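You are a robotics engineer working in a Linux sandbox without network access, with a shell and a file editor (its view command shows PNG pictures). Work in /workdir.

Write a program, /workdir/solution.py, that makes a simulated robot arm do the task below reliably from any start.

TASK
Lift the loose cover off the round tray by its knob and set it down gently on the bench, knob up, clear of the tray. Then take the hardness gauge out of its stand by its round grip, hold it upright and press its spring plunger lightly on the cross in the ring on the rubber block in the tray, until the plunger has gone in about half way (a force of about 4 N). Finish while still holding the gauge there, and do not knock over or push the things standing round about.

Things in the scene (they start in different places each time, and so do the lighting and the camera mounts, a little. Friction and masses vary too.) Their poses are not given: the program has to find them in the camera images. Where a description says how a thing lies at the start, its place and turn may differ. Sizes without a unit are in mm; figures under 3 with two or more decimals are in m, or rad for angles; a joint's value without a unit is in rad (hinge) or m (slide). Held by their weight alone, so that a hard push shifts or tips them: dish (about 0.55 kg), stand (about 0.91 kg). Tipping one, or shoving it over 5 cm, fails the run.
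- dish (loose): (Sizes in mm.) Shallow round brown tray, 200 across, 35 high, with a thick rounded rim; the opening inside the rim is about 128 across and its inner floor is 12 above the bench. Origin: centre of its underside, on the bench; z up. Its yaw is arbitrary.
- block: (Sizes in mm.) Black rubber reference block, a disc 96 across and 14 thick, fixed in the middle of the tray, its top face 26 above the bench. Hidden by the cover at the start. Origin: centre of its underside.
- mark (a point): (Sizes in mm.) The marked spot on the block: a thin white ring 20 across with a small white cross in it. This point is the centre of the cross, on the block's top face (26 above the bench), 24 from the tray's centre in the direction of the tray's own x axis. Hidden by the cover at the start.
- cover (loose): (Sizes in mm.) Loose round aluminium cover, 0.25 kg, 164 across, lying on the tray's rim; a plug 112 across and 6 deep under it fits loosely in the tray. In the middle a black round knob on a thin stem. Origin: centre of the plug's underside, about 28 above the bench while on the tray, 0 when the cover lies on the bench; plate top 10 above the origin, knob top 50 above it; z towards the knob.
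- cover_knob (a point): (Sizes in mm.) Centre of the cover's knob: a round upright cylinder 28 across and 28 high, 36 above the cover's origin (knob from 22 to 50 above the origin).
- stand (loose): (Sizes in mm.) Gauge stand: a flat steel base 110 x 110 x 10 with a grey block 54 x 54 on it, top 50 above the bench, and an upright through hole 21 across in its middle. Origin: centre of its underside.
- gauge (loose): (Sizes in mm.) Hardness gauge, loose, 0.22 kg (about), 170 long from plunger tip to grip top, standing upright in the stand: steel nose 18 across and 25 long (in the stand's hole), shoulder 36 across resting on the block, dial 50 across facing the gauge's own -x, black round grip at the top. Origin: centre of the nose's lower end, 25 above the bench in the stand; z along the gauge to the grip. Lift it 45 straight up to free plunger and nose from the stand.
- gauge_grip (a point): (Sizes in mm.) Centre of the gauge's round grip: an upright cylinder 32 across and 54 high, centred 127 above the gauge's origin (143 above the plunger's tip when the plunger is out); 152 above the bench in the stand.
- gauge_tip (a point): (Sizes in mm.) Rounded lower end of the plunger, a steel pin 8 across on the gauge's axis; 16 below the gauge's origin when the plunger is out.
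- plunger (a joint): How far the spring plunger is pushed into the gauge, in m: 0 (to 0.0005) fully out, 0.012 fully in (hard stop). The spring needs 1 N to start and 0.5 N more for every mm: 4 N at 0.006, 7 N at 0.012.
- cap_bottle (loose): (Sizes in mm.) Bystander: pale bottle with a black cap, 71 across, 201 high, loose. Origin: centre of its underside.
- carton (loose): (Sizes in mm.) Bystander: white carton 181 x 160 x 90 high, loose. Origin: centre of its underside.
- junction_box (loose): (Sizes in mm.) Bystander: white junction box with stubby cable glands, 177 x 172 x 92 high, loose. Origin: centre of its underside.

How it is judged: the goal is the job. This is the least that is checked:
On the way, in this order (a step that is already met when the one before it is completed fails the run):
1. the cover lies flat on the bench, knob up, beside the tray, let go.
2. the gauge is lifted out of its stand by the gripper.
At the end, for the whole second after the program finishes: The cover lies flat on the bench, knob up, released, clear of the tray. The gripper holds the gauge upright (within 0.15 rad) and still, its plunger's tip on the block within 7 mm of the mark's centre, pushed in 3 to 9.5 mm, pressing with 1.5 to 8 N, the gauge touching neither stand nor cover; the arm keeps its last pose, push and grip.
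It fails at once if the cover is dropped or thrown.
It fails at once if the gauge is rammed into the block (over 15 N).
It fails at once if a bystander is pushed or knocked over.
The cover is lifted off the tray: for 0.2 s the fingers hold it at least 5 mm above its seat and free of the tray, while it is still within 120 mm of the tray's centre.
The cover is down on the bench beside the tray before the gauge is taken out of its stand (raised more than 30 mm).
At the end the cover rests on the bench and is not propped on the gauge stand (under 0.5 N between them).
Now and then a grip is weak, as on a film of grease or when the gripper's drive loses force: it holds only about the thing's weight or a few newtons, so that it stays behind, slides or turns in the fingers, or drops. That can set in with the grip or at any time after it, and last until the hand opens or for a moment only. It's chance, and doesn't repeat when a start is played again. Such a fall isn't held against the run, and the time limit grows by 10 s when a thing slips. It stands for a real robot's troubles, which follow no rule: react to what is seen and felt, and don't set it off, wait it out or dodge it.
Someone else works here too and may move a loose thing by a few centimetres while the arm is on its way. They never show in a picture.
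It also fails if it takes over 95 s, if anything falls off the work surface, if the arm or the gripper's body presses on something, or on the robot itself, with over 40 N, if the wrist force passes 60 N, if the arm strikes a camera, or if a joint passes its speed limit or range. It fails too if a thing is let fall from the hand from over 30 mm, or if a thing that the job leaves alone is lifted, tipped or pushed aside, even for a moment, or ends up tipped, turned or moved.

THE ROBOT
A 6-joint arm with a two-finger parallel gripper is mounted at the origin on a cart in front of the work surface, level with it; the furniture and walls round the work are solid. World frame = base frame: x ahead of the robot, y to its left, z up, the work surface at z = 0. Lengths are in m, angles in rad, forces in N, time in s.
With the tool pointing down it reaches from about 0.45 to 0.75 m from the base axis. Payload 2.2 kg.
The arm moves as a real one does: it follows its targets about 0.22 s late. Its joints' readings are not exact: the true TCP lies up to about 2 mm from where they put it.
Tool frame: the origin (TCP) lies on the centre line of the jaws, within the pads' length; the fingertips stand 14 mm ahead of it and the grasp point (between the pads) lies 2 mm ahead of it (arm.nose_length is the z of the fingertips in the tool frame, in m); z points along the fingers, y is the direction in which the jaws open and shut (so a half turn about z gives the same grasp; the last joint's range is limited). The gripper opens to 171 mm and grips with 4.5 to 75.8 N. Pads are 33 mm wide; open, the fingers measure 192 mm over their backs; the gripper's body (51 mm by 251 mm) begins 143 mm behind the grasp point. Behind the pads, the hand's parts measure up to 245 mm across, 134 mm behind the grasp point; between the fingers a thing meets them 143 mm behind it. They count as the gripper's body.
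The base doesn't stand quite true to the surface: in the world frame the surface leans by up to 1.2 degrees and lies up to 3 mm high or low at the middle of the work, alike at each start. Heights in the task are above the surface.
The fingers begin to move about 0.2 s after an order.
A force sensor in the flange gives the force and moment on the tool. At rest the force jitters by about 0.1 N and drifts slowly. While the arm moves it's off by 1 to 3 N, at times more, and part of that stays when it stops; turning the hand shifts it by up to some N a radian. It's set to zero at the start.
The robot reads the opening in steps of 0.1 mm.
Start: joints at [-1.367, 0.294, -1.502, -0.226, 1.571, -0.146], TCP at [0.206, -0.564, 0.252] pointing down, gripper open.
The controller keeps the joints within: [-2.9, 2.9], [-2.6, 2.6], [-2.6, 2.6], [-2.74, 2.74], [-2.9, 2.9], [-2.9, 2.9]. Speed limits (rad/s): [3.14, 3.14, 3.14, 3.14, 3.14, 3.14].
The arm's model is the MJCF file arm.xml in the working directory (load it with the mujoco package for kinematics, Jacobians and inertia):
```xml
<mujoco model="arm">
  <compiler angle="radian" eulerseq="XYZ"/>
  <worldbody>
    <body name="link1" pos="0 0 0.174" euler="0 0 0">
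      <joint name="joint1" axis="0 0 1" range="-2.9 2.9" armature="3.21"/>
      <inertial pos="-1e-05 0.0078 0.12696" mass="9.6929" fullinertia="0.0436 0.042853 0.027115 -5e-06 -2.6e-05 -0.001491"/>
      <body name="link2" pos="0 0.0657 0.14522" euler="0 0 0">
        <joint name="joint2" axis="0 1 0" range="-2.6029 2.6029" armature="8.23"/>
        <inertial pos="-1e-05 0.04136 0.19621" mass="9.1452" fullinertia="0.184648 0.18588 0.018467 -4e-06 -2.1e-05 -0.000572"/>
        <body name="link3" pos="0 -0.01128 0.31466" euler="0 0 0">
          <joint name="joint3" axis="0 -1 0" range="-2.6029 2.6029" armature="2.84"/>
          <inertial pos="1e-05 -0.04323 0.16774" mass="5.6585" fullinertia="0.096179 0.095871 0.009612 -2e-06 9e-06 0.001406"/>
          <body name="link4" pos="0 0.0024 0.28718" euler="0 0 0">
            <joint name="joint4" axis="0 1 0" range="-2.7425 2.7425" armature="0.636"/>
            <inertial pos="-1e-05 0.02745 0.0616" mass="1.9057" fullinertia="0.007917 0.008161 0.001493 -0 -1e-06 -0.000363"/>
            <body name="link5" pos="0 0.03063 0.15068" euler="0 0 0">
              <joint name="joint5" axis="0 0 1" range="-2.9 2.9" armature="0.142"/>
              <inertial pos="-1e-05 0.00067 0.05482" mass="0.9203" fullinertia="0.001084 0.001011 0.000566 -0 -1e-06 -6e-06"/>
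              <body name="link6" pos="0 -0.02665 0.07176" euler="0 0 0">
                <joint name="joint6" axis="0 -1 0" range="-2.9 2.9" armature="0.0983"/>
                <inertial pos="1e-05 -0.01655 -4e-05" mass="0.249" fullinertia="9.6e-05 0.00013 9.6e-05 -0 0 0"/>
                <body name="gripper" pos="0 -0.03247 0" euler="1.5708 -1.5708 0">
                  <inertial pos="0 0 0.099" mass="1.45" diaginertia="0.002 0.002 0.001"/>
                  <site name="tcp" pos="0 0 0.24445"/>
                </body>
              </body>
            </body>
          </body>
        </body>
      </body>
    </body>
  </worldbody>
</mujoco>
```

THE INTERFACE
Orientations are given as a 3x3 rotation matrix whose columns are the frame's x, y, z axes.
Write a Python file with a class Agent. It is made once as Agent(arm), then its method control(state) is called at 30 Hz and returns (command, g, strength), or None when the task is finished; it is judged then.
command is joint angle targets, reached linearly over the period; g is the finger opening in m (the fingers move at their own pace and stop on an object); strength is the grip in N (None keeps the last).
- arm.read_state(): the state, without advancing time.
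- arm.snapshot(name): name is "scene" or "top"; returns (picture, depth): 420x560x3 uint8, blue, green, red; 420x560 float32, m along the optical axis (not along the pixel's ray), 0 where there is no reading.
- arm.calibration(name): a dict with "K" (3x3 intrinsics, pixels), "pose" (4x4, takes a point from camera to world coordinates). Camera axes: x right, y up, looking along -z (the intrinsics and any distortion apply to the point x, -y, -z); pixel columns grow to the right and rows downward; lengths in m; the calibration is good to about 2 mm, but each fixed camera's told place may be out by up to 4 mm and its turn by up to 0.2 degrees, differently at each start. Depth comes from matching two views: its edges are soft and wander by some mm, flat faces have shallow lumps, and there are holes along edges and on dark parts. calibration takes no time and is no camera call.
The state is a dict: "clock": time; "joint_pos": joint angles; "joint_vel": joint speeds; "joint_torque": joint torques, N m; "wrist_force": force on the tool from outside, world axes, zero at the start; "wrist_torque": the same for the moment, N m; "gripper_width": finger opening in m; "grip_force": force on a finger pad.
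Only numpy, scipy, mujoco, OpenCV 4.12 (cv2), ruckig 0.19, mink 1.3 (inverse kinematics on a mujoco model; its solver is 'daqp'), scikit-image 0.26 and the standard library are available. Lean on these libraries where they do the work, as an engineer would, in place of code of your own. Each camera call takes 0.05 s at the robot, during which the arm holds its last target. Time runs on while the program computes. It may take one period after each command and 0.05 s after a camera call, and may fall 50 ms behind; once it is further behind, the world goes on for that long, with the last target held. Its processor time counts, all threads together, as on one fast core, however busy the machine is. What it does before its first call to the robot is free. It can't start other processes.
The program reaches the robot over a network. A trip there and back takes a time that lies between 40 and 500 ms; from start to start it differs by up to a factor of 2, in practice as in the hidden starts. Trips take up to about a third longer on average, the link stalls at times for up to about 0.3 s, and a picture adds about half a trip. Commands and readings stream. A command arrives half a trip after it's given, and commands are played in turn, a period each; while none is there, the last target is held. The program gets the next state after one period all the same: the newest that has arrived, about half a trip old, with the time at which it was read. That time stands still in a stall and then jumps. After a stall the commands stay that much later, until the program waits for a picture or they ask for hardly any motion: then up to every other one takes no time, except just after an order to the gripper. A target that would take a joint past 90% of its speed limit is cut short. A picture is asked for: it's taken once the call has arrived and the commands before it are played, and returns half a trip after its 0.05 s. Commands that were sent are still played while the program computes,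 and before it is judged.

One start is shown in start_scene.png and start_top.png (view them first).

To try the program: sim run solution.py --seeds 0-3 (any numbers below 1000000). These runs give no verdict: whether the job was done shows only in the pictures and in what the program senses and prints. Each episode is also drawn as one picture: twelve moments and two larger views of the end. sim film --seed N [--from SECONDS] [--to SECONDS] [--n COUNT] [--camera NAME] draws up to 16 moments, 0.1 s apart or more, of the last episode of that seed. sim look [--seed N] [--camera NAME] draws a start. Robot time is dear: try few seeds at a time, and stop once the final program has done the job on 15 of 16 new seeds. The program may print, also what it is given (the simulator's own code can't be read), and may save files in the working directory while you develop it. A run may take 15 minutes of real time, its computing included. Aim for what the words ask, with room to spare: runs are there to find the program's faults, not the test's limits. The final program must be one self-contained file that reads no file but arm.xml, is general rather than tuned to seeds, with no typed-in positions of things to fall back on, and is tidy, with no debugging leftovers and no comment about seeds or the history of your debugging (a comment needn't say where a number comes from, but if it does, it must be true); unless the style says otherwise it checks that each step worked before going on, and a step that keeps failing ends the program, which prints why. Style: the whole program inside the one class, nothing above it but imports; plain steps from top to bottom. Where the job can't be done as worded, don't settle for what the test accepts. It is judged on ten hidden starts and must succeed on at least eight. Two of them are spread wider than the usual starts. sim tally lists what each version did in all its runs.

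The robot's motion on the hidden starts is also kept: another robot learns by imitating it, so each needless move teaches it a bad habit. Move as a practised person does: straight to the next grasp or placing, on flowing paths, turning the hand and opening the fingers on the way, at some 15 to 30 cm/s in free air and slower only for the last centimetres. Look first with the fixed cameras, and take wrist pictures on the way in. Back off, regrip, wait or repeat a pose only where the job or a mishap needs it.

View /workdir/start_scene.png

View /workdir/start_top.png

```bash
cd /workdir; ls -la; cat arm.xml; sim --help; sim run --help; sim look --help; sim film --help; nproc; python -V
```

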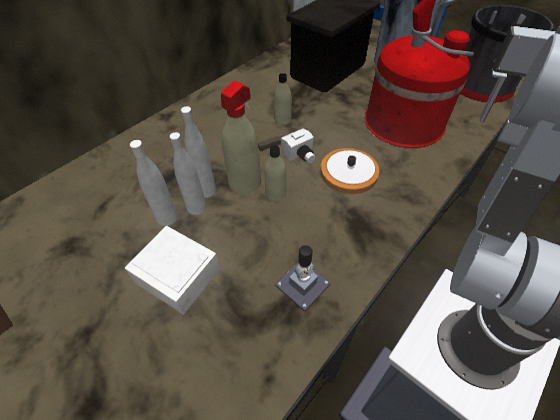

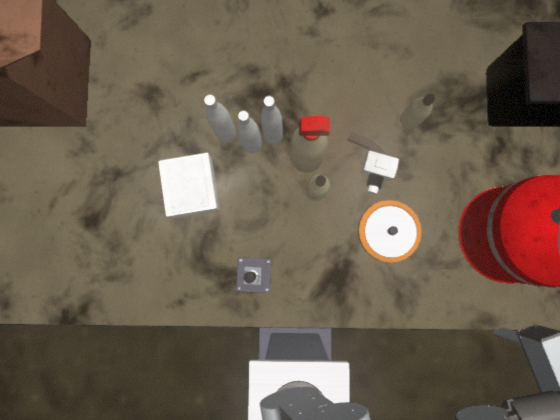

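```text
total 704
drwxr-xr-x  3 agent agent   4096 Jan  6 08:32 .
drwxr-xr-x 23 root  root    4096 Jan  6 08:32 ..
-rw-r--r--  1 agent agent   2104 Jan  1  1970 arm.xml
drwxr-xr-x  2 agent agent   4096 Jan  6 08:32 pics
-rw-r--r--  1 agent agent 357986 Jan  1  1970 start_scene.png
-rw-r--r--  1 agent agent 342086 Jan  1  1970 start_top.png
<mujoco model="arm">
  <compiler angle="radian" eulerseq="XYZ"/>
  <worldbody>
    <body name="link1" pos="0 0 0.174" euler="0 0 0">
      <joint name="joint1" axis="0 0 1" range="-2.9 2.9" armature="3.21"/>
      <inertial pos="-1e-05 0.0078 0.12696" mass="9.6929" fullinertia="0.0436 0.042853 0.027115 -5e-06 -2.6e-05 -0.001491"/>
      <body name="link2" pos="0 0.0657 0.14522" euler="0 0 0">
        <joint name="joint2" axis="0 1 0" range="-2.6029 2.6029" armature="8.23"/>
        <inertial pos="-1e-05 0.04136 0.19621" mass="9.1452" fullinertia="0.184648 0.18588 0.018467 -4e-06 -2.1e-05 -0.000572"/>
        <body name="link3" pos="0 -0.01128 0.31466" euler="0 0 0">
          <joint name="joint3" axis="0 -1 0" range="-2.6029 2.6029" armature="2.84"/>
          <inertial pos="1e-05 -0.04323 0.16774" mass="5.6585" fullinertia="0.096179 0.095871 0.009612 -2e-06 9e-06 0.001406"/>
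          <body name="link4" pos="0 0.0024 0.28718" euler="0 0 0">
            <joint name="joint4" axis="0 1 0" range="-2.7425 2.7425" armature="0.636"/>
            <inertial pos="-1e-05 0.02745 0.0616" mass="1.9057" fullinertia="0.007917 0.008161 0.001493 -0 -1e-06 -0.000363"/>
            <body name="link5" pos="0 0.03063 0.15068" euler="0 0 0">
              <joint name="joint5" axis="0 0 1" range="-2.9 2.9" armature="0.142"/>
              <inertial pos="-1e-05 0.00067 0.05482" mass="0.9203" fullinertia="0.001084 0.001011 0.000566 -0 -1e-06 -6e-06"/>
              <body name="link6" pos="0 -0.02665 0.07176" euler="0 0 0">
                <joint name="joint6" axis="0 -1 0" range="-2.9 2.9" armature="0.0983"/>
                <inertial pos="1e-05 -0.01655 -4e-05" mass="0.249" fullinertia="9.6e-05 0.00013 9.6e-05 -0 0 0"/>
                <body name="gripper" pos="0 -0.03247 0" euler="1.5708 -1.5708 0">
                  <inertial pos="0 0 0.099" mass="1.45" diaginertia="0.002 0.002 0.001"/>
                  <site name="tcp" pos="0 0 0.24445"/>
                </body>
              </body>
            </body>
          </body>
        </body>
      </body>
    </body>
  </worldbody>
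</mujoco>usage: sim [-h] {run,look,film,tally} ...

positional arguments:
  {run,look,film,tally}

options:
  -h, --help            show this help message and exit
usage: sim run [-h] [--seeds SEEDS] [--film] program

positional arguments:
  program

options:
  -h, --help     show this help message and exit
  --seeds SEEDS
  --film
usage: sim look [-h] [--seed SEED] [--camera CAMERA]

options:
  -h, --help       show this help message and exit
  --seed SEED
  --camera CAMERA
usage: sim film [-h] [--seed SEED] [--from START] [--to STOP] [--n N]
                [--camera CAMERA]

options:
  -h, --help       show this help message and exit
  --seed SEED
  --from START
  --to STOP
  --n N
  --camera CAMERA
4
Python 3.13.15
```

```bash
cd /workdir; for s in 0 1 2 3 4 5 6 7; do sim look --seed $s; done; ls pics; sim tally
```

```text
picture: /workdir/pics/look_1.png
picture: /workdir/pics/look_2.png
picture: /workdir/pics/look_3.png
picture: /workdir/pics/look_4.png
picture: /workdir/pics/look_5.png
picture: /workdir/pics/look_6.png
picture: /workdir/pics/look_7.png
picture: /workdir/pics/look_8.png
look_1.png
look_2.png
look_3.png
look_4.png
look_5.png
look_6.png
look_7.png
look_8.png
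no runs yet
```

```bash
cd /workdir; python -c "
import cv2,numpy as np
im=[cv2.imread(f'pics/look_{i}.png') for i in range(1,9)]
print(im[0].shape)
if im[0].shape[1]>800: cv2.imwrite('m.png',np.vstack([np.hstack(im[i:i+2]) for i in range(0,8,2)]))
else: cv2.imwrite('m.png',np.vstack([np.hstack(im[i:i+4]) for i in range(0,8,4)]))
"
```

View /workdir/m.png

```text
(420, 560, 3)
```

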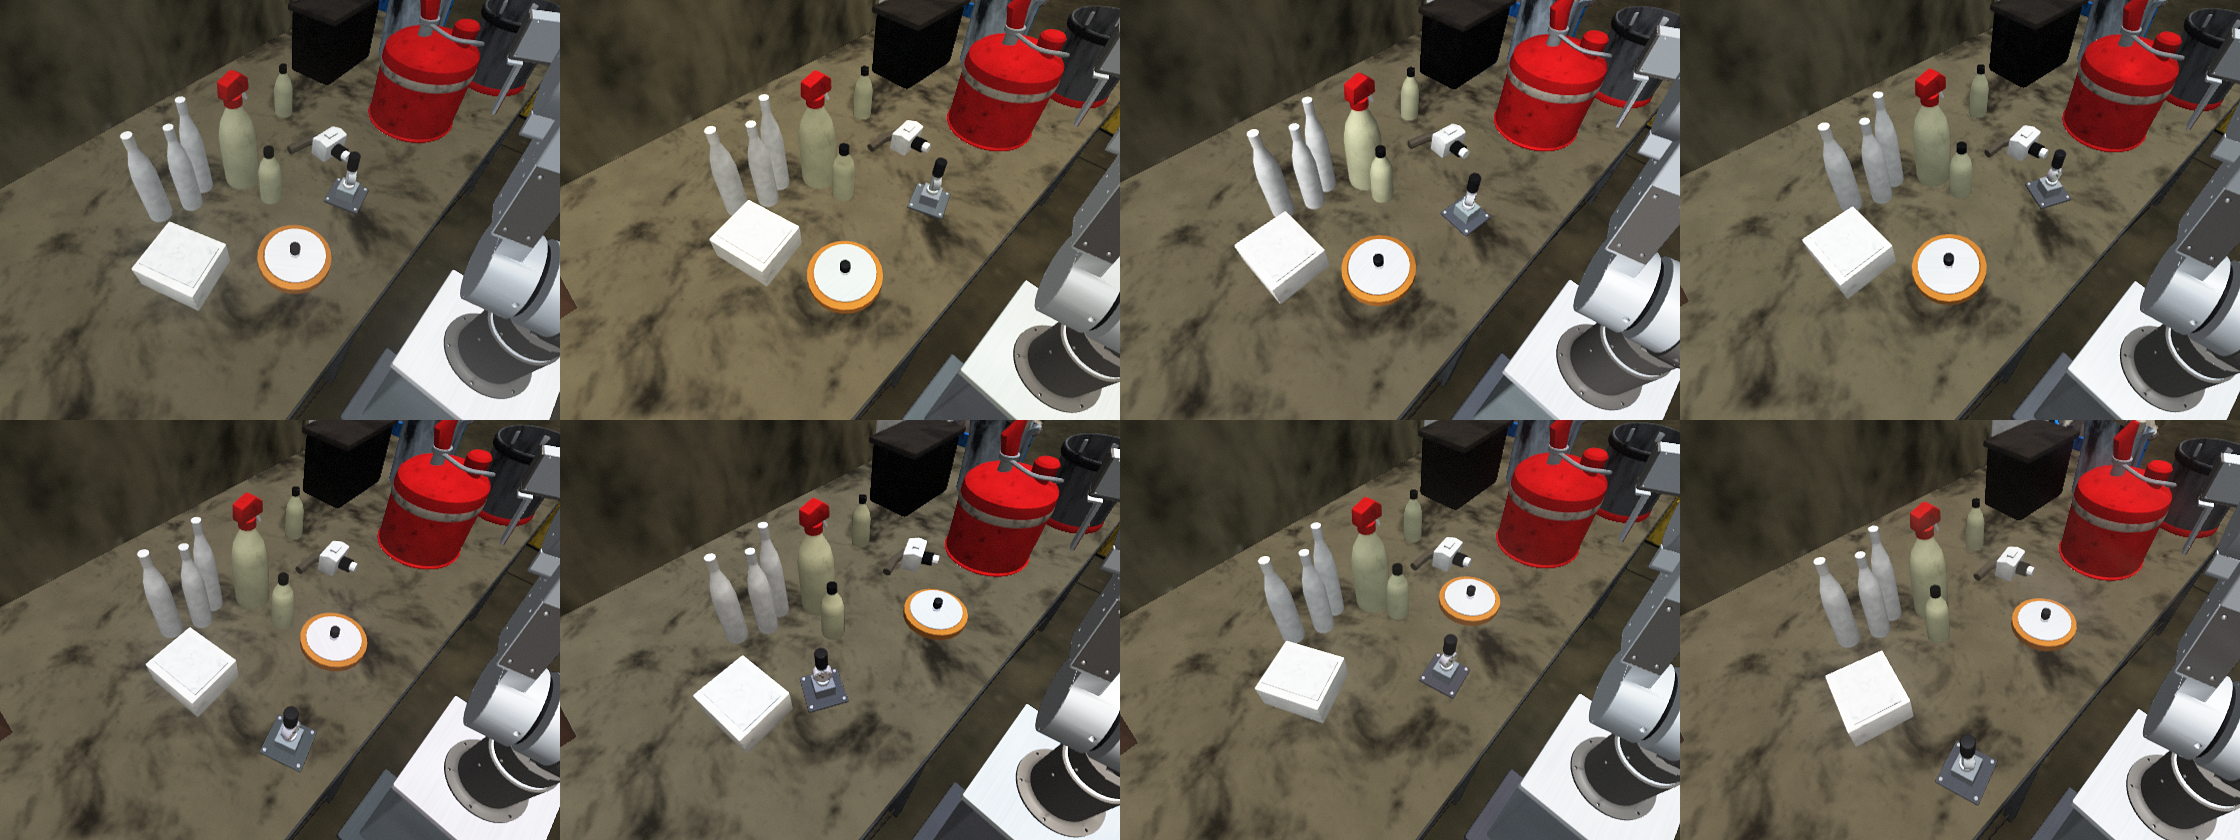

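```bash
cd /workdir; mkdir -p data; cat > cap.py <<'E'
import numpy as np, pickle, os, time
class Agent:
    def __init__(s, arm):
        s.arm=arm
    def control(s, st):
        a=s.arm
        d={'st':st,'nose':a.nose_length}
        for n in ('top','scene'):
            d[n]=[]
            for i in range(2):
                d[n].append(a.snapshot(n)); print(n,a.read_state()['clock'])
            d[n+'_cal']=a.calibration(n)
        print(st, d['top_cal'], d['scene_cal'], [x for x in dir(a) if x[0]!='_'])
        k=len(os.listdir('data'))
        pickle.dump(d,open(f'data/c{k}.pkl','wb'))
        return None
E
sim run cap.py --seeds 0; sim run cap.py --seeds 1 >/dev/null; for s in 4 5 6 7; do sim run cap.py --seeds $s | grep -E "^(top|scene) "; done; ls data pics
```

```text
seed 0: ran (1.92 s)
  peaks (forces smoothed over 0.04 s; joint_speed as a share of its limit): {'wrist_N': 0.3, 'joint_speed': 0.0}
  printed:
    top 0.1167
    top 0.25
    scene 0.4417
    scene 0.5917
    {'clock': 0.0, 'joint_pos': array([-1.36727727,  0.30195634, -1.5123875 , -0.22026166,  1.57091969,
           -0.14635366]), 'joint_vel': array([-0.0023279 ,  0.00404663, -0.00804486,  0.00327533, -0.00401111,
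            0.00048695]), 'joint_torque': array([-4.84995665e-01, -4.25416346e+01,  2.78106851e+01, -6.37999057e+00,
           -4.95759137e-02,  1.83284256e-03]), 'wrist_force': array([0., 0., 0.]), 'wrist_torque': array([-3.41022949e-05, -4.79830184e-04,  2.90254268e-04]), 'grip_force': 0.0, 'gripper_width': 0.171392} {'K': array([[436.76273029,   0.        , 279.76274894],
           [  0.        , 436.76273029, 208.33762035],
           [  0.        ,   0.        ,   1.        ]]), 'pose': array([[ 0.0040838 ,  0.99577269, -0.09176093,  0.51087048],
           [-0.99982324,  0.00238182, -0.01864989,  0.04535406],
           [-0.01835249,  0.09182088,  0.9956064 ,  1.42087617],
           [ 0.        ,  0.        ,  0.        ,  1.        ]])} {'K': array([[352.28490434,   0.        , 276.37940675],
           [  0.        , 352.28490434, 199.88442514],
           [  0.        ,   0.        ,   1.        ]]), 'pose': array([[-0.74513674,  0.51071238, -0.42888705,  0.18565114],
           [-0.66624668, -0.59875942,  0.44452505,  0.47005842],
           [-0.02977571,  0.61697652,  0.78641807,  0.87027844],
           [ 0.        ,  0.        ,  0.        ,  1.        ]])} ['IKError', 'calibration', 'nose_length', 'read_state', 'snapshot']
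1 run
data:
c0.pkl
c1.pkl
c2.pkl
c3.pkl
c4.pkl
c5.pkl

pics:
look_1.png
look_2.png
look_3.png
look_4.png
look_5.png
look_6.png
look_7.png
look_8.png
```

View /workdir/m0.png

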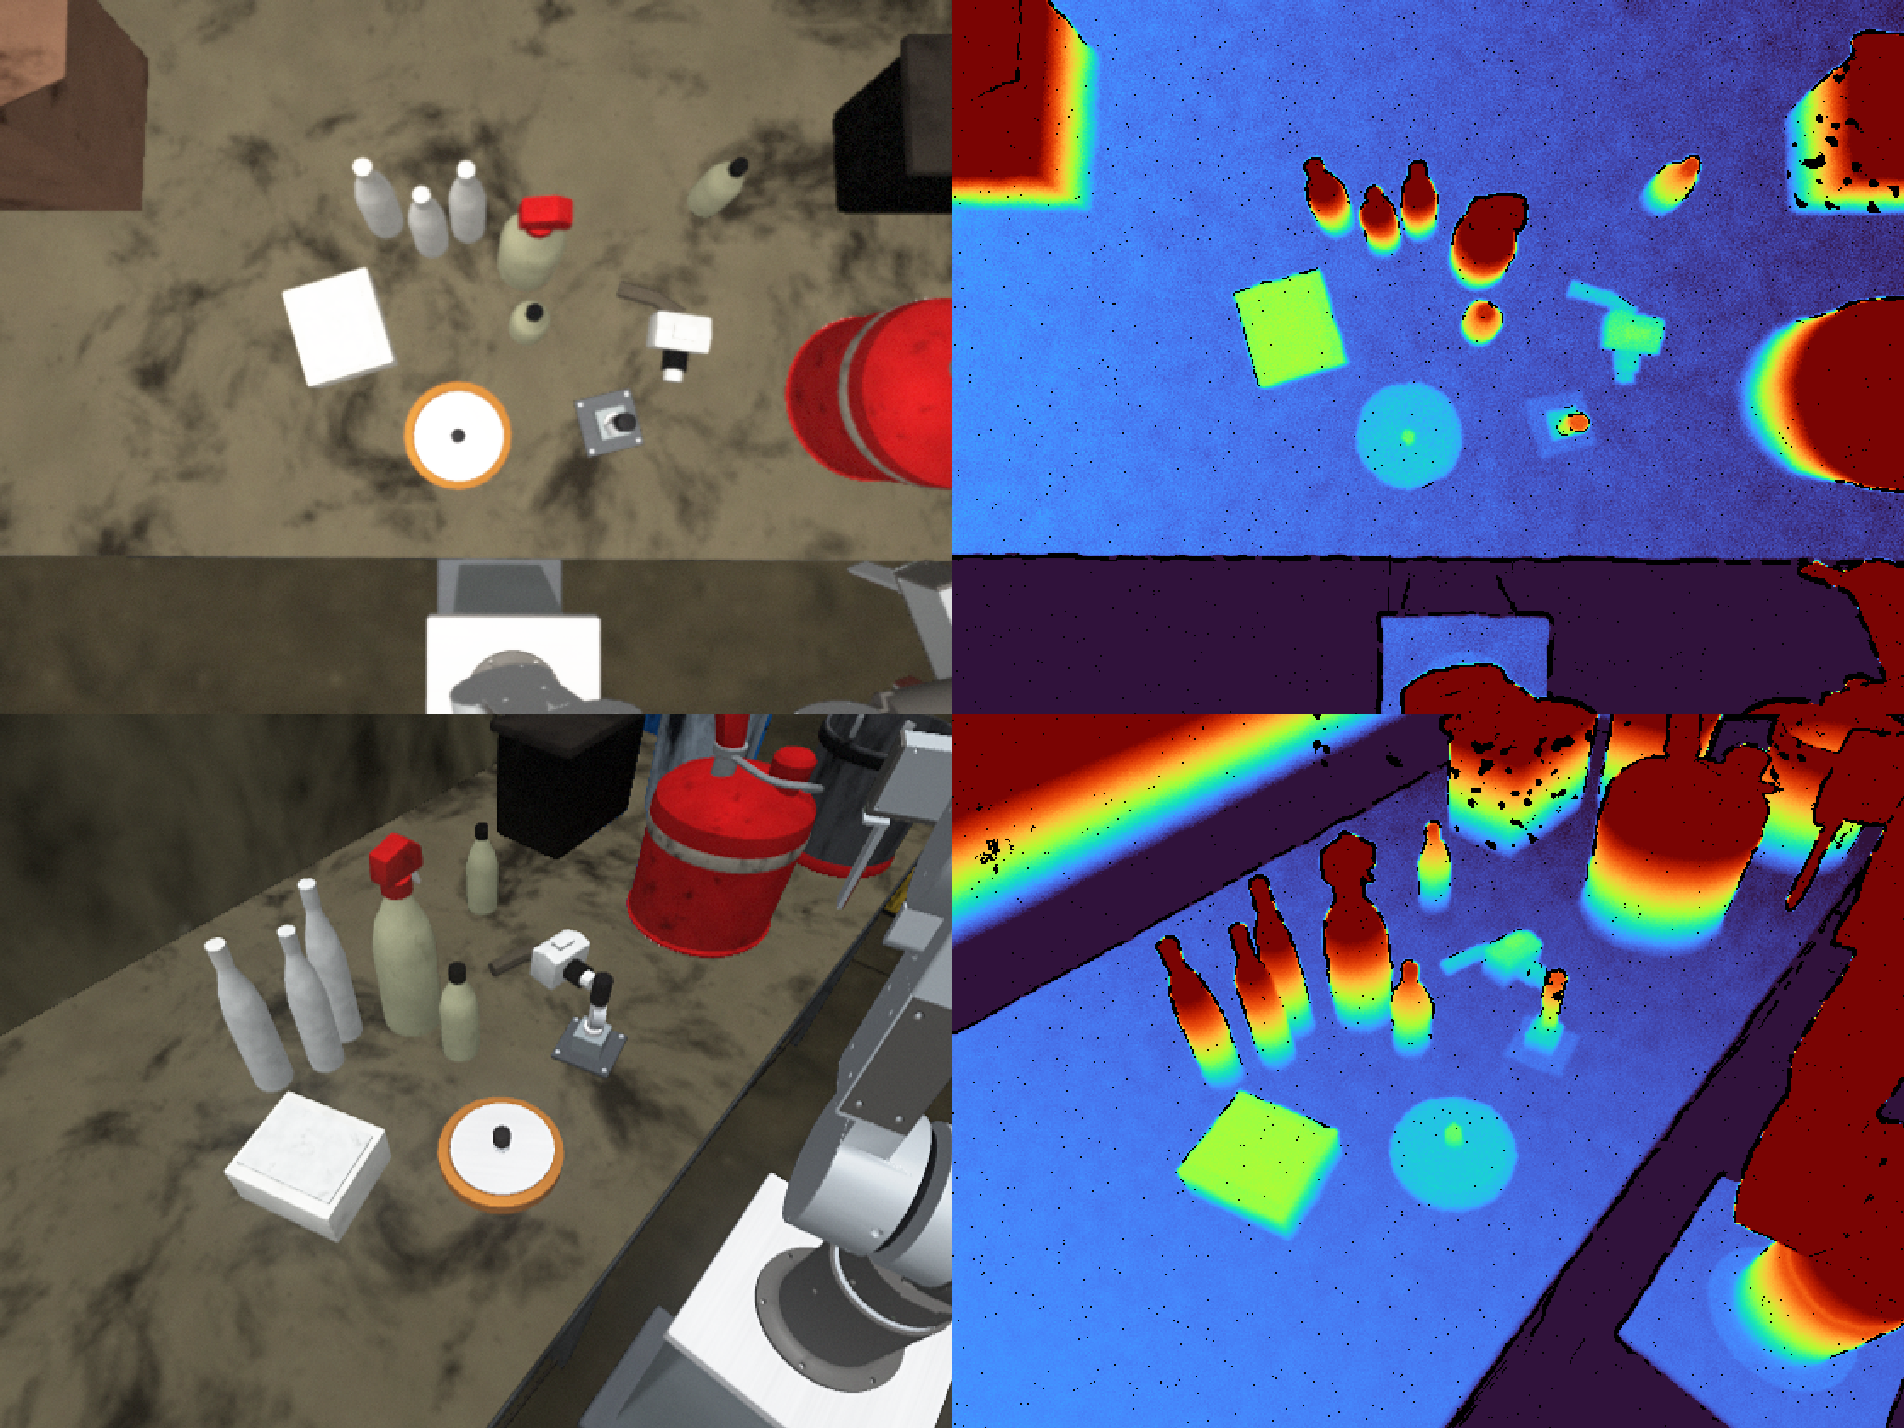

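```bash
cd /workdir; python -c "
from u import *
np.set_printoptions(precision=4,suppress=True)
tiles=[];maps=[]
for k in range(6):
  d=pickle.load(open(f'data/c{k}.pkl','rb'))
  H=np.zeros((500,700),'f4');row=[]
  for n in ('top','scene'):
    im,dep=d[n][0];cal=d[n+'_cal'];P=cloud(dep,cal)
    m=(dep>0)&(abs(P[...,2])<.03)&(P[...,0]>.35)&(P[...,0]<.9)&(abs(P[...,1])<.5)
    Q=P[m];A=np.c_[Q[:,0]-.55,Q[:,1],np.ones(len(Q))];w=np.ones(len(Q),bool)
    for t in (.015,.008,.006,.006):
      c=np.linalg.lstsq(A[w],Q[w,2],rcond=None)[0];w=abs(A@c-Q[:,2])<t
    print(k,n,c,np.std((A@c-Q[:,2])[w]),cal['pose'][:3,3])
    h=P[...,2]-(c[0]*(P[...,0]-.55)+c[1]*P[...,1]+c[2])
    i=((1.0-P[...,0])/.002).astype(int);j=((.7-P[...,1])/.002).astype(int)
    m=(dep>0)&(i>=0)&(i<500)&(j>=0)&(j<700)
    np.maximum.at(H,(i[m],j[m]),h[m]+.02)
    hsv=cv2.cvtColor(im,cv2.COLOR_BGR2HSV)
    o=(hsv[...,0]>8)&(hsv[...,0]<22)&(hsv[...,1]>150)&(h>.015)&(h<.05)
    g=(h>.15)&(h<.19)&(hsv[...,2]<60)&(P[...,0]<.64)&(P[...,0]>.3)&(abs(P[...,1])<.42)&(dep>0)
    for mm in (o,g):
      v,u=np.nonzero(mm);u=int(np.median(u));v=int(np.median(v))+(12 if mm is g and n=='scene' else 0)
      print('   ',np.median(P[mm],0), np.median(hsv[mm],0))
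      row.append(cv2.resize(im[v-42:v+42,u-42:u+42],None,fx=5,fy=5,interpolation=cv2.INTER_NEAREST))
  tiles.append(np.hstack(row))
  H=cv2.dilate(H,np.ones((2,2)))
  z=cv2.applyColorMap(np.clip(H/.42*255,0,255).astype('u1'),cv2.COLORMAP_TURBO)
  for r in (.45,.75):cv2.circle(z,(350,500),int(r/.002),(255,255,255))
  maps.append(z)
cv2.imwrite('m0.png',np.vstack(tiles[:4]));cv2.imwrite('m1.png',np.vstack([np.hstack(maps[:3]),np.hstack(maps[3:])]))
"
```

View /workdir/m0.png

View /workdir/m1.png

```text
0 top [-0.0007  0.0208 -0.0033] 0.002769186826362184 [0.5109 0.0454 1.4209]
    [0.4972 0.1211 0.0294] [ 16. 181. 231.]
    [ 0.5164 -0.184   0.1679] [120.  10.  54.]
0 scene [-0.0035  0.0236 -0.0014] 0.0018141100299098934 [0.1857 0.4701 0.8703]
    [0.4577 0.1421 0.0337] [ 15. 173. 200.]
    [ 0.5037 -0.1766  0.1685] [55.  16.5 33. ]
1 top [-0.0016  0.0229 -0.0035] 0.002781884468569217 [0.5131 0.034  1.4177]
    [0.4849 0.1936 0.032 ] [ 16. 185. 235.]
    [ 0.492  -0.1877  0.1684] [30. 14. 55.]
1 scene [ 0.0003  0.0226 -0.0065] 0.0018556206755563874 [0.201  0.4878 0.8752]
    [0.4649 0.2178 0.0299] [ 16. 191. 233.]
    [ 0.4941 -0.191   0.1619] [105.  24.  23.]
2 top [-0.0027  0.0218 -0.0039] 0.0027719237117754276 [0.5146 0.0335 1.4151]
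    [ 0.4954 -0.0589  0.0262] [ 16. 183. 228.]
    [0.3965 0.2472 0.161 ] [97.5  8.  46. ]
2 scene [-0.0019  0.0186  0.0003] 0.001905487072235697 [0.1967 0.4909 0.8949]
    [ 0.4792 -0.0207  0.0312] [ 15. 179. 215.]
    [0.3893 0.2556 0.1831] [129.  15.  46.]
3 top [-0.      0.0206 -0.0053] 0.00281989607988067 [0.4874 0.0328 1.446 ]
    [ 0.5011 -0.2201  0.0204] [ 16. 180. 229.]
    [0.557  0.1814 0.1714] [157.5  12.5  49. ]
3 scene [-0.0017  0.0182 -0.0001] 0.0018626201605066006 [0.1897 0.4968 0.8741]
    [ 0.4751 -0.1868  0.0271] [ 16. 189. 224.]
    [0.5613 0.1969 0.1799] [120.   22.5  39. ]
4 top [ 0.0005  0.0189 -0.0005] 0.0027944541726231077 [0.4962 0.0145 1.4414]
    [ 0.5701 -0.2148  0.0269] [ 15. 164. 224.]
numpy/_core/fromnumeric.py:3860: RuntimeWarning: Mean of empty slice.
  return _methods._mean(a, axis=axis, dtype=dtype,
numpy/_core/_methods.py:144: RuntimeWarning: invalid value encountered in scalar divide
  ret = ret.dtype.type(ret / rcount)
Traceback (most recent call last):
  File "<string>", line 23, in <module>
    v,u=np.nonzero(mm);u=int(np.median(u));v=int(np.median(v))+(12 if mm is g and n=='scene' else 0)
                         ~~~^^^^^^^^^^^^^^
ValueError: cannot convert float NaN to integer
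```

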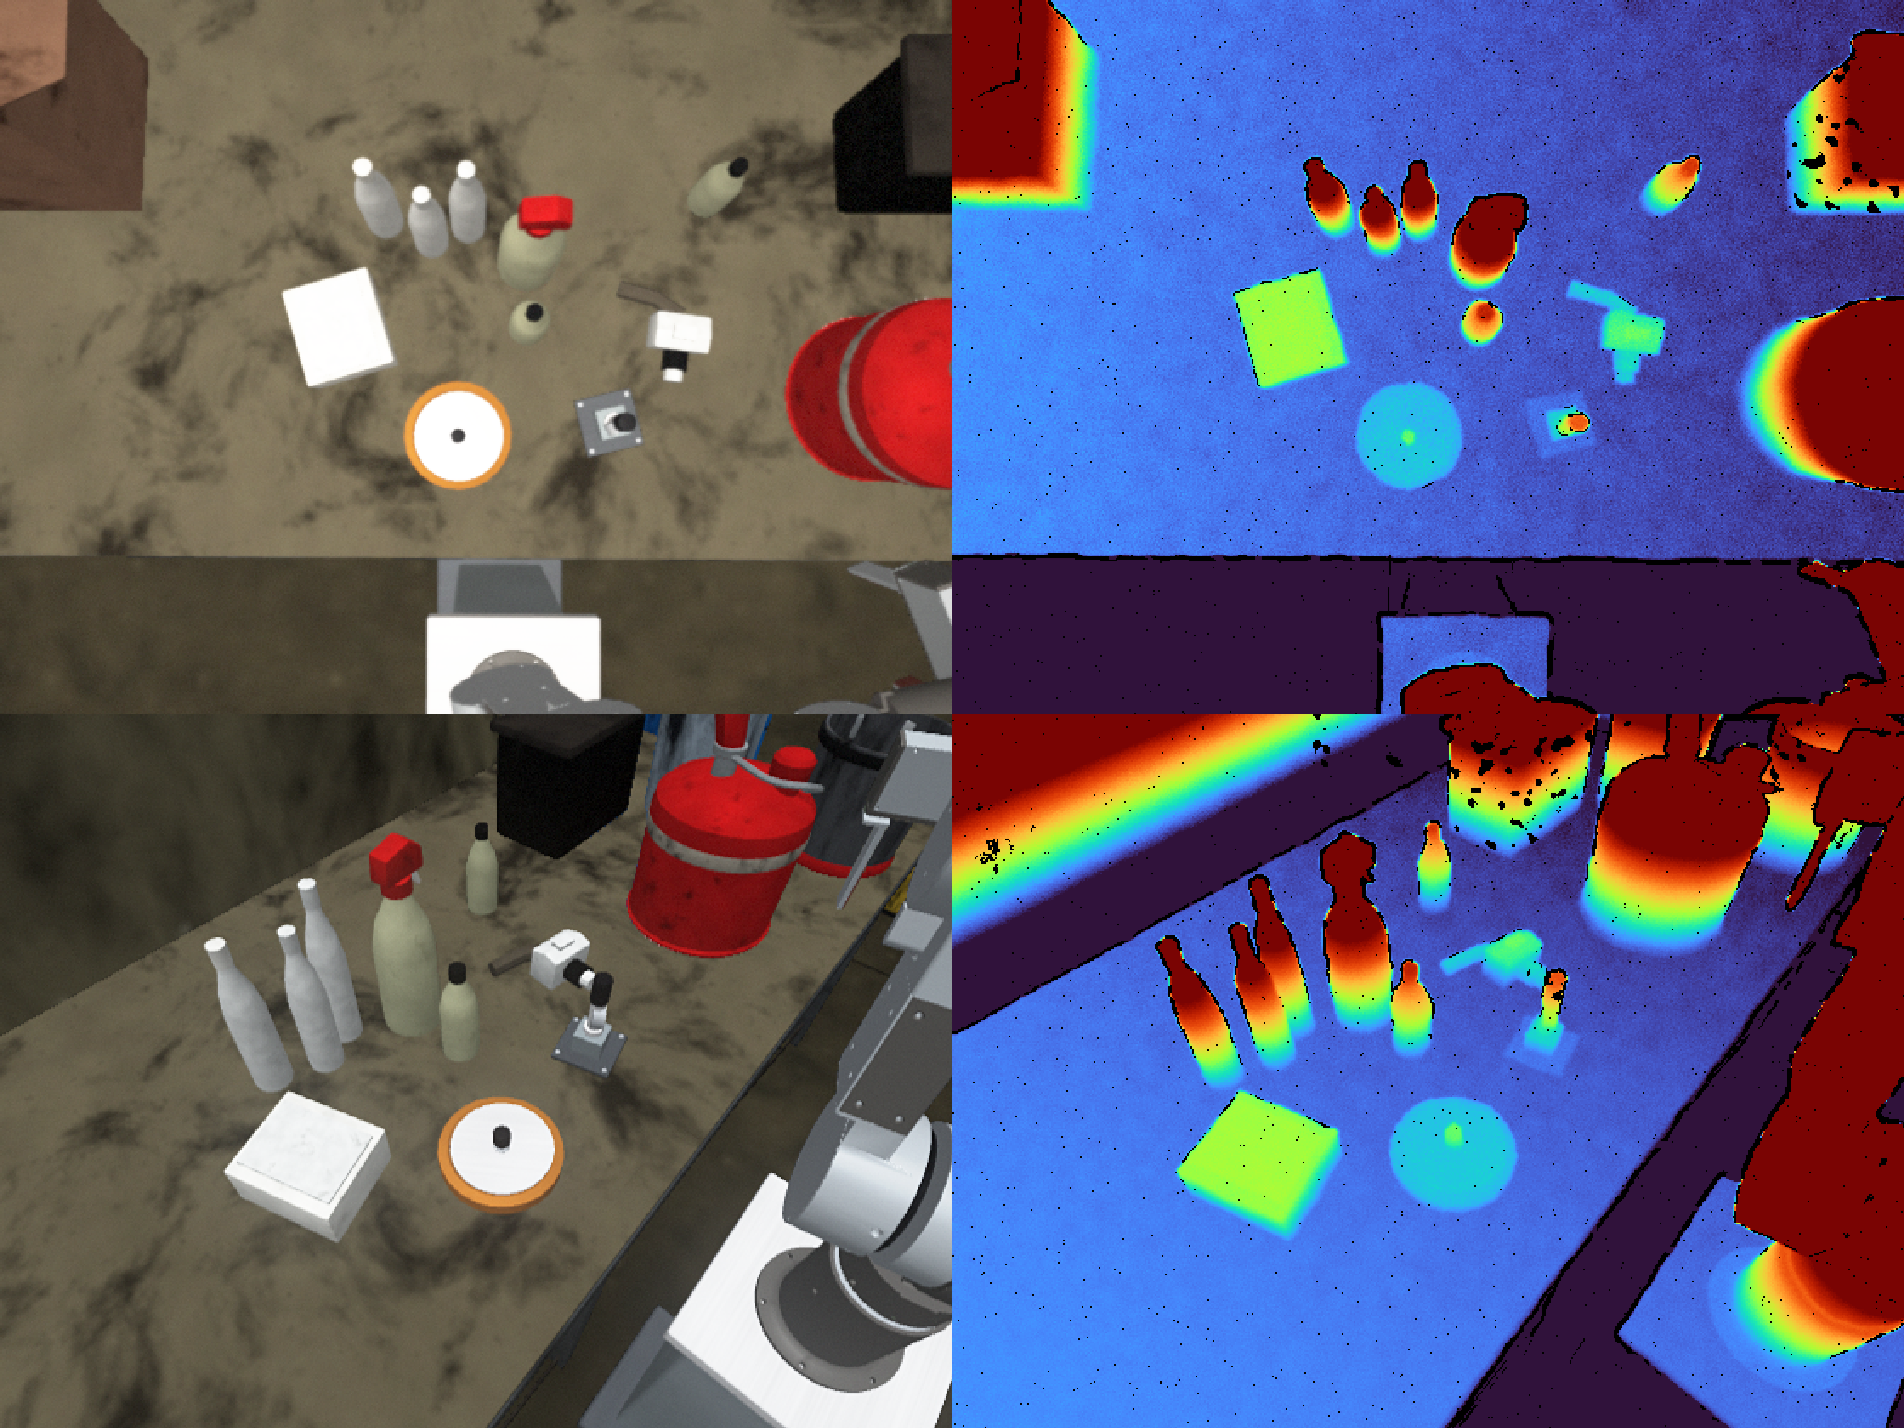

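```text
The path /workdir/m1.png does not exist. Please provide a valid path.
```

```bash
cd /workdir; python -c "
from u import *
np.set_printoptions(precision=4,suppress=True)
tiles=[];maps=[]
for k in range(6):
  d=pickle.load(open(f'data/c{k}.pkl','rb'))
  H=np.zeros((500,700),'f4');row=[]
  for n in ('top','scene'):
    im,dep=d[n][0];cal=d[n+'_cal'];P=cloud(dep,cal)
    m=(dep>0)&(abs(P[...,2])<.03)&(P[...,0]>.35)&(P[...,0]<.9)&(abs(P[...,1])<.5)
    Q=P[m];A=np.c_[Q[:,0]-.55,Q[:,1],np.ones(len(Q))];w=np.ones(len(Q),bool)
    for t in (.015,.008,.006,.006):
      c=np.linalg.lstsq(A[w],Q[w,2],rcond=None)[0];w=abs(A@c-Q[:,2])<t
    h=P[...,2]-(c[0]*(P[...,0]-.55)+c[1]*P[...,1]+c[2])
    i=((1.0-P[...,0])/.002).astype(int);j=((.7-P[...,1])/.002).astype(int)
    m=(dep>0)&(i>=0)&(i<500)&(j>=0)&(j<700)
    np.maximum.at(H,(i[m],j[m]),h[m]+.02)
    hsv=cv2.cvtColor(im,cv2.COLOR_BGR2HSV)
    o=(hsv[...,0]>8)&(hsv[...,0]<22)&(hsv[...,1]>150)&(h>.015)&(h<.05)
    g=(h>.15)&(h<.19)&(hsv[...,2]<90)&(P[...,0]<.62)&(P[...,0]>.3)&(abs(P[...,1])<.42)&(dep>0)
    for mm in (o,g):
      v,u=np.nonzero(mm);u=int(np.median(u));v=int(np.median(v))+(12 if mm is g and n=='scene' else 0)
      row.append(cv2.resize(im[v-42:v+42,u-42:u+42],None,fx=5,fy=5,interpolation=cv2.INTER_NEAREST))
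  tiles.append(np.hstack(row))
  H=cv2.dilate(H,np.ones((2,2)))
  z=cv2.applyColorMap(np.clip(H/.42*255,0,255).astype('u1'),cv2.COLORMAP_TURBO)
  for r in (.45,.75):cv2.circle(z,(350,500),int(r/.002),(255,255,255))
  maps.append(z)
cv2.imwrite('m0.png',np.vstack(tiles[2:]));cv2.imwrite('m1.png',np.vstack([np.hstack(maps[:3]),np.hstack(maps[3:])]))
"
```

View /workdir/m0.png

View /workdir/m1.png

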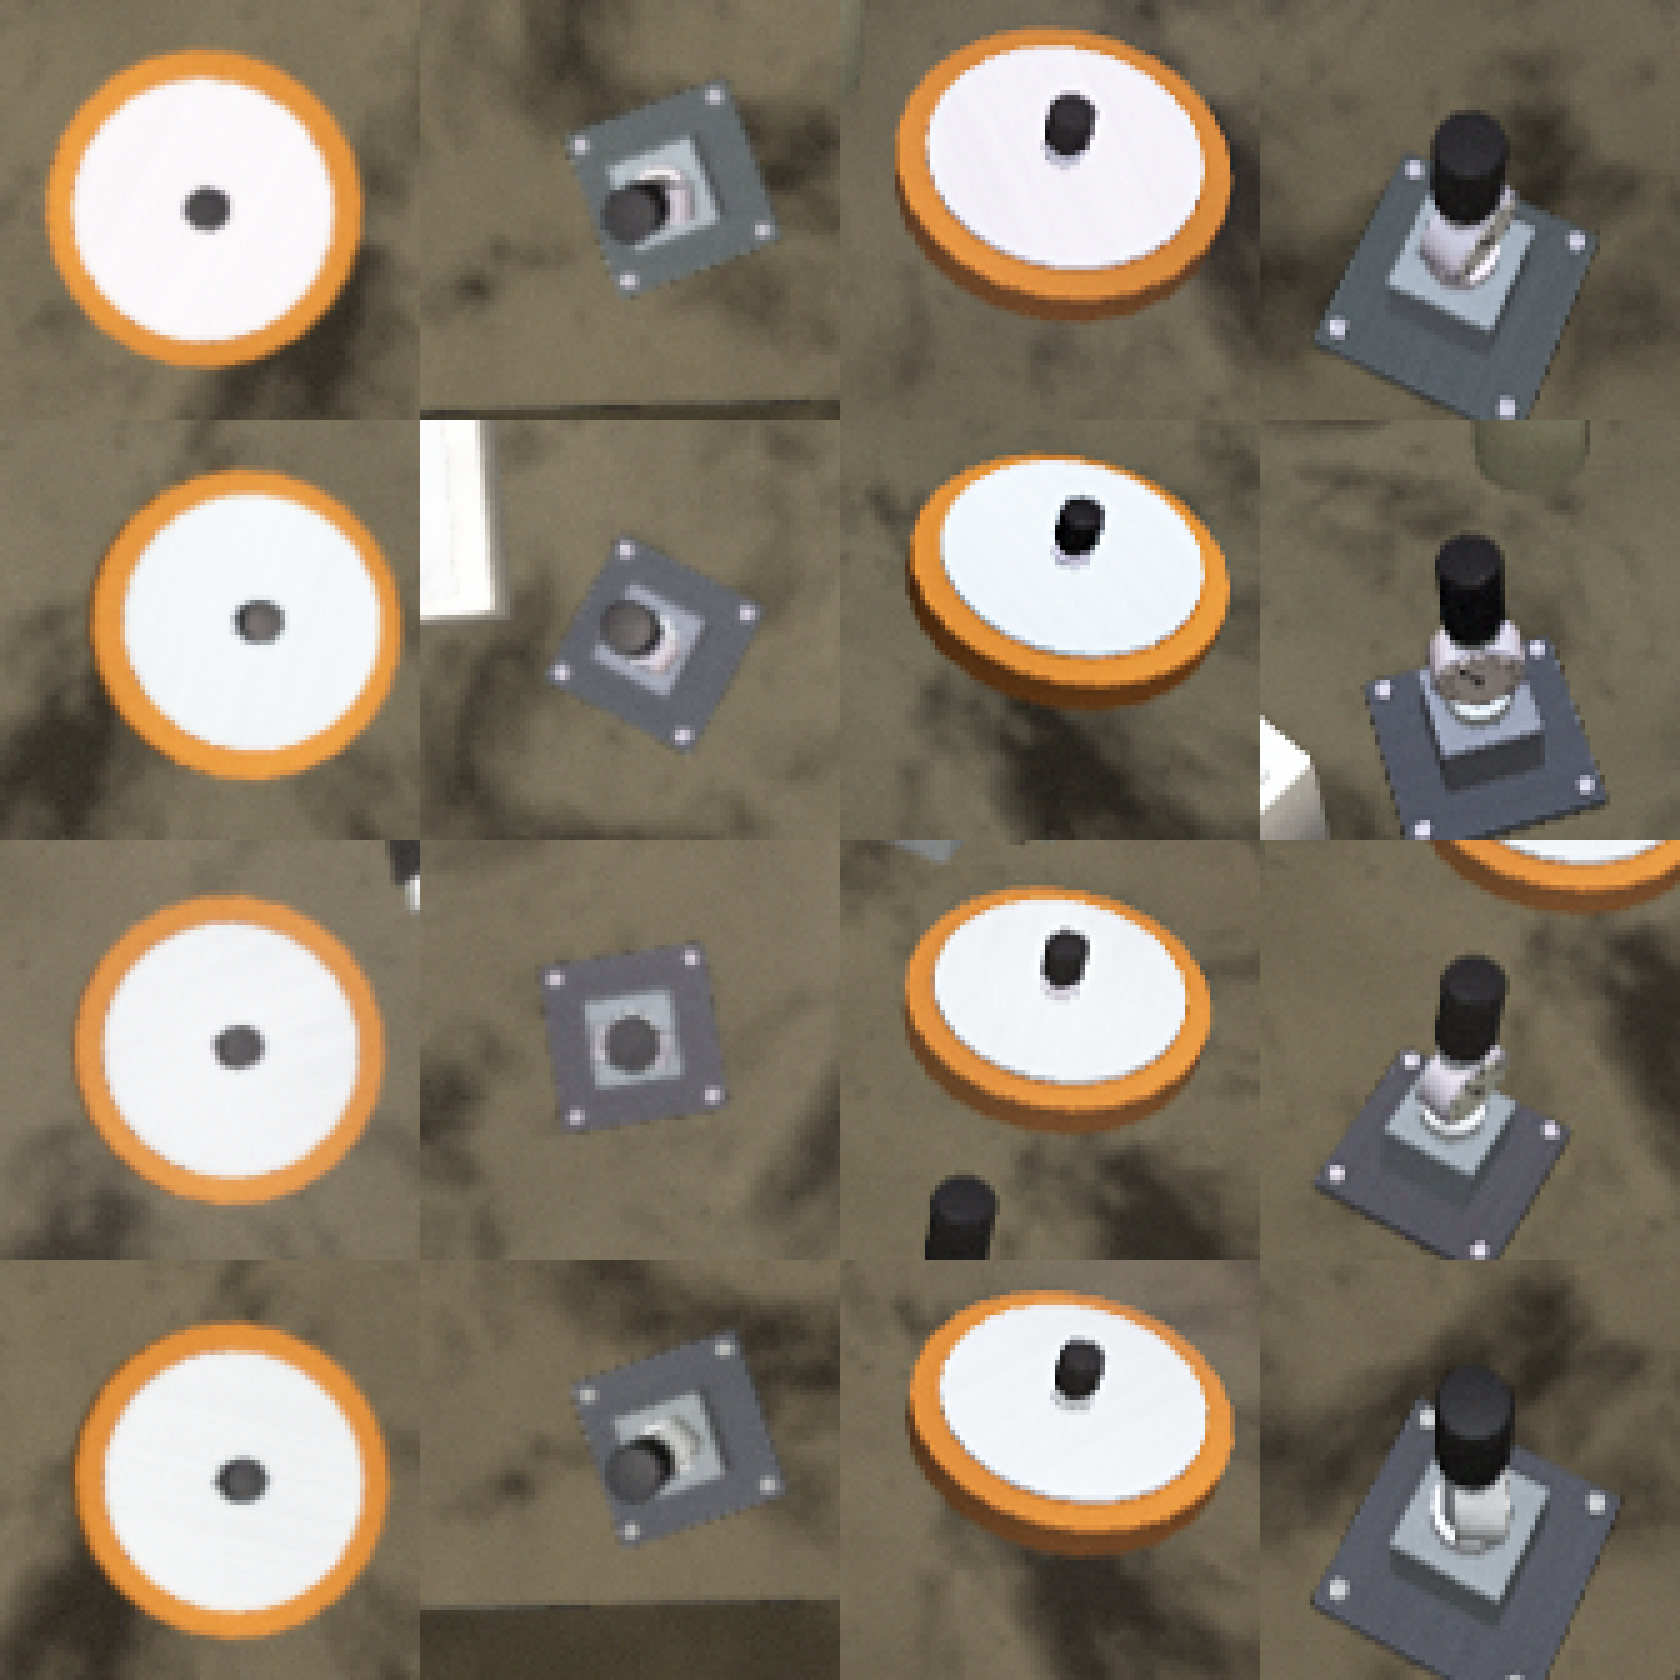

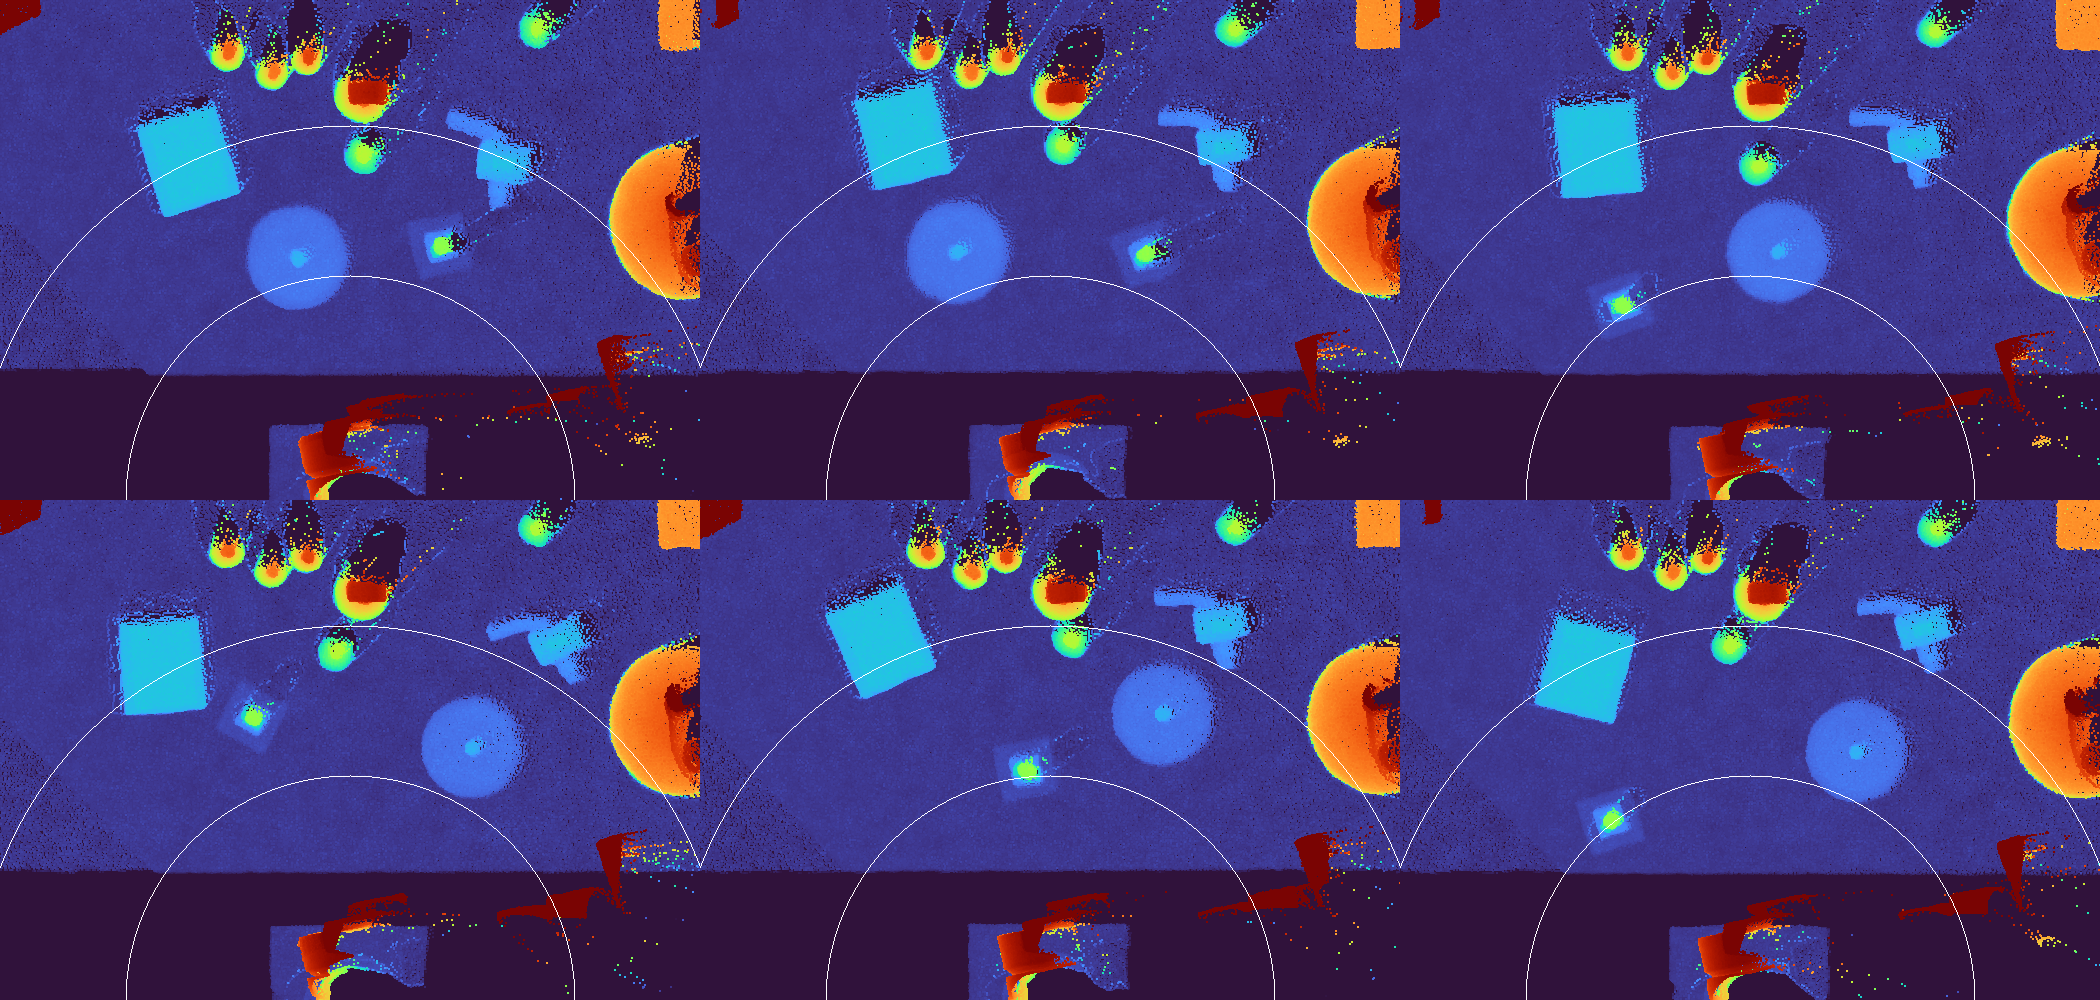

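```bash
cd /workdir; python -c "
import mujoco,mink,numpy as np,time
np.set_printoptions(precision=3,suppress=True)
m=mujoco.MjModel.from_xml_path('arm.xml');c=mink.Configuration(m)
q0=np.array([-1.367, 0.294, -1.502, -0.226, 1.571, -0.146]);c.update(q0)
print(c.get_transform_frame_to_world('tcp','site').as_matrix()); print(c.data.xpos)
t=mink.FrameTask('tcp','site',1,1)
for p in ([.5,0,.06],[.35,0,.04],[.4,0,.04],[.4,0,.25],[.72,0,.04],[.72,0,.3],[.36,.28,.15]):
  ps=.6;y=np.array([np.cos(ps),np.sin(ps),0]);z=np.array([0,0,-1.]);R=np.c_[np.cross(y,z),y,z]
  c.update(q0);t.set_target(mink.SE3.from_rotation_and_translation(mink.SO3.from_matrix(R),np.array(p)))
  t0=time.time()
  for i in range(100): c.integrate_inplace(mink.solve_ik(c,[t],1,'daqp',damping=1e-2),1)
  print(p,c.q,np.linalg.norm(t.compute_error(c)),(time.time()-t0)/100,c.data.xpos[3:7,::2].ravel())
"
```

```text
[[ 0.343 -0.939  0.     0.206]
 [-0.939 -0.343 -0.001 -0.564]
 [ 0.001 -0.    -1.     0.253]
 [ 0.     0.     0.     1.   ]]
[[ 0.     0.     0.   ]
 [ 0.     0.     0.174]
 [ 0.064  0.013  0.319]
 [ 0.072 -0.078  0.62 ]
 [ 0.131 -0.352  0.556]
 [ 0.191 -0.493  0.556]
 [ 0.206 -0.564  0.53 ]
 [ 0.206 -0.564  0.497]]
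[0.5, 0, 0.06] [-1.173 -1.691 -2.603  0.664  1.671  2.9  ] 0.3764385563325593 0.000547189712524414 [-0.071  0.282  0.019  0.457  0.106  0.457  0.136  0.43 ]
[0.35, 0, 0.04] [-1.204 -2.509 -2.603  1.463  1.637  2.9  ] 0.23709538510794664 0.0005184030532836914 [-0.016  0.065 -0.004  0.351  0.079  0.354  0.106  0.328]
[0.4, 0, 0.04] [-1.203 -2.481 -2.603  1.431  1.649  2.9  ] 0.28470882734826103 0.000547330379486084 [-0.019  0.071 -0.004  0.356  0.079  0.358  0.107  0.333]
[0.4, 0, 0.25] [-1.173 -1.332 -2.315  0.59   1.648  2.9  ] 0.272146497454462 0.0004874825477600098 [-0.068  0.394  0.026  0.553  0.113  0.553  0.143  0.526]
[0.72, 0, 0.04] [-1.029  0.274 -2.603 -1.291  1.716  2.9  ] 0.539741468101191 0.0005266332626342774 [0.091 0.622 0.131 0.345 0.235 0.343 0.275 0.315]
[0.72, 0, 0.3] [-2.881 -1.312 -0.208  2.743  1.598  1.231] 0.36679045032713853 0.0005491852760314941 [0.308 0.4   0.556 0.529 0.419 0.519 0.352 0.487]
[0.36, 0.28, 0.15] [-2.237 -1.515 -0.36   2.743  1.577  1.875] 0.08754398893047009 0.0005351638793945312 [0.237 0.337 0.401 0.452 0.332 0.45  0.288 0.422]
```

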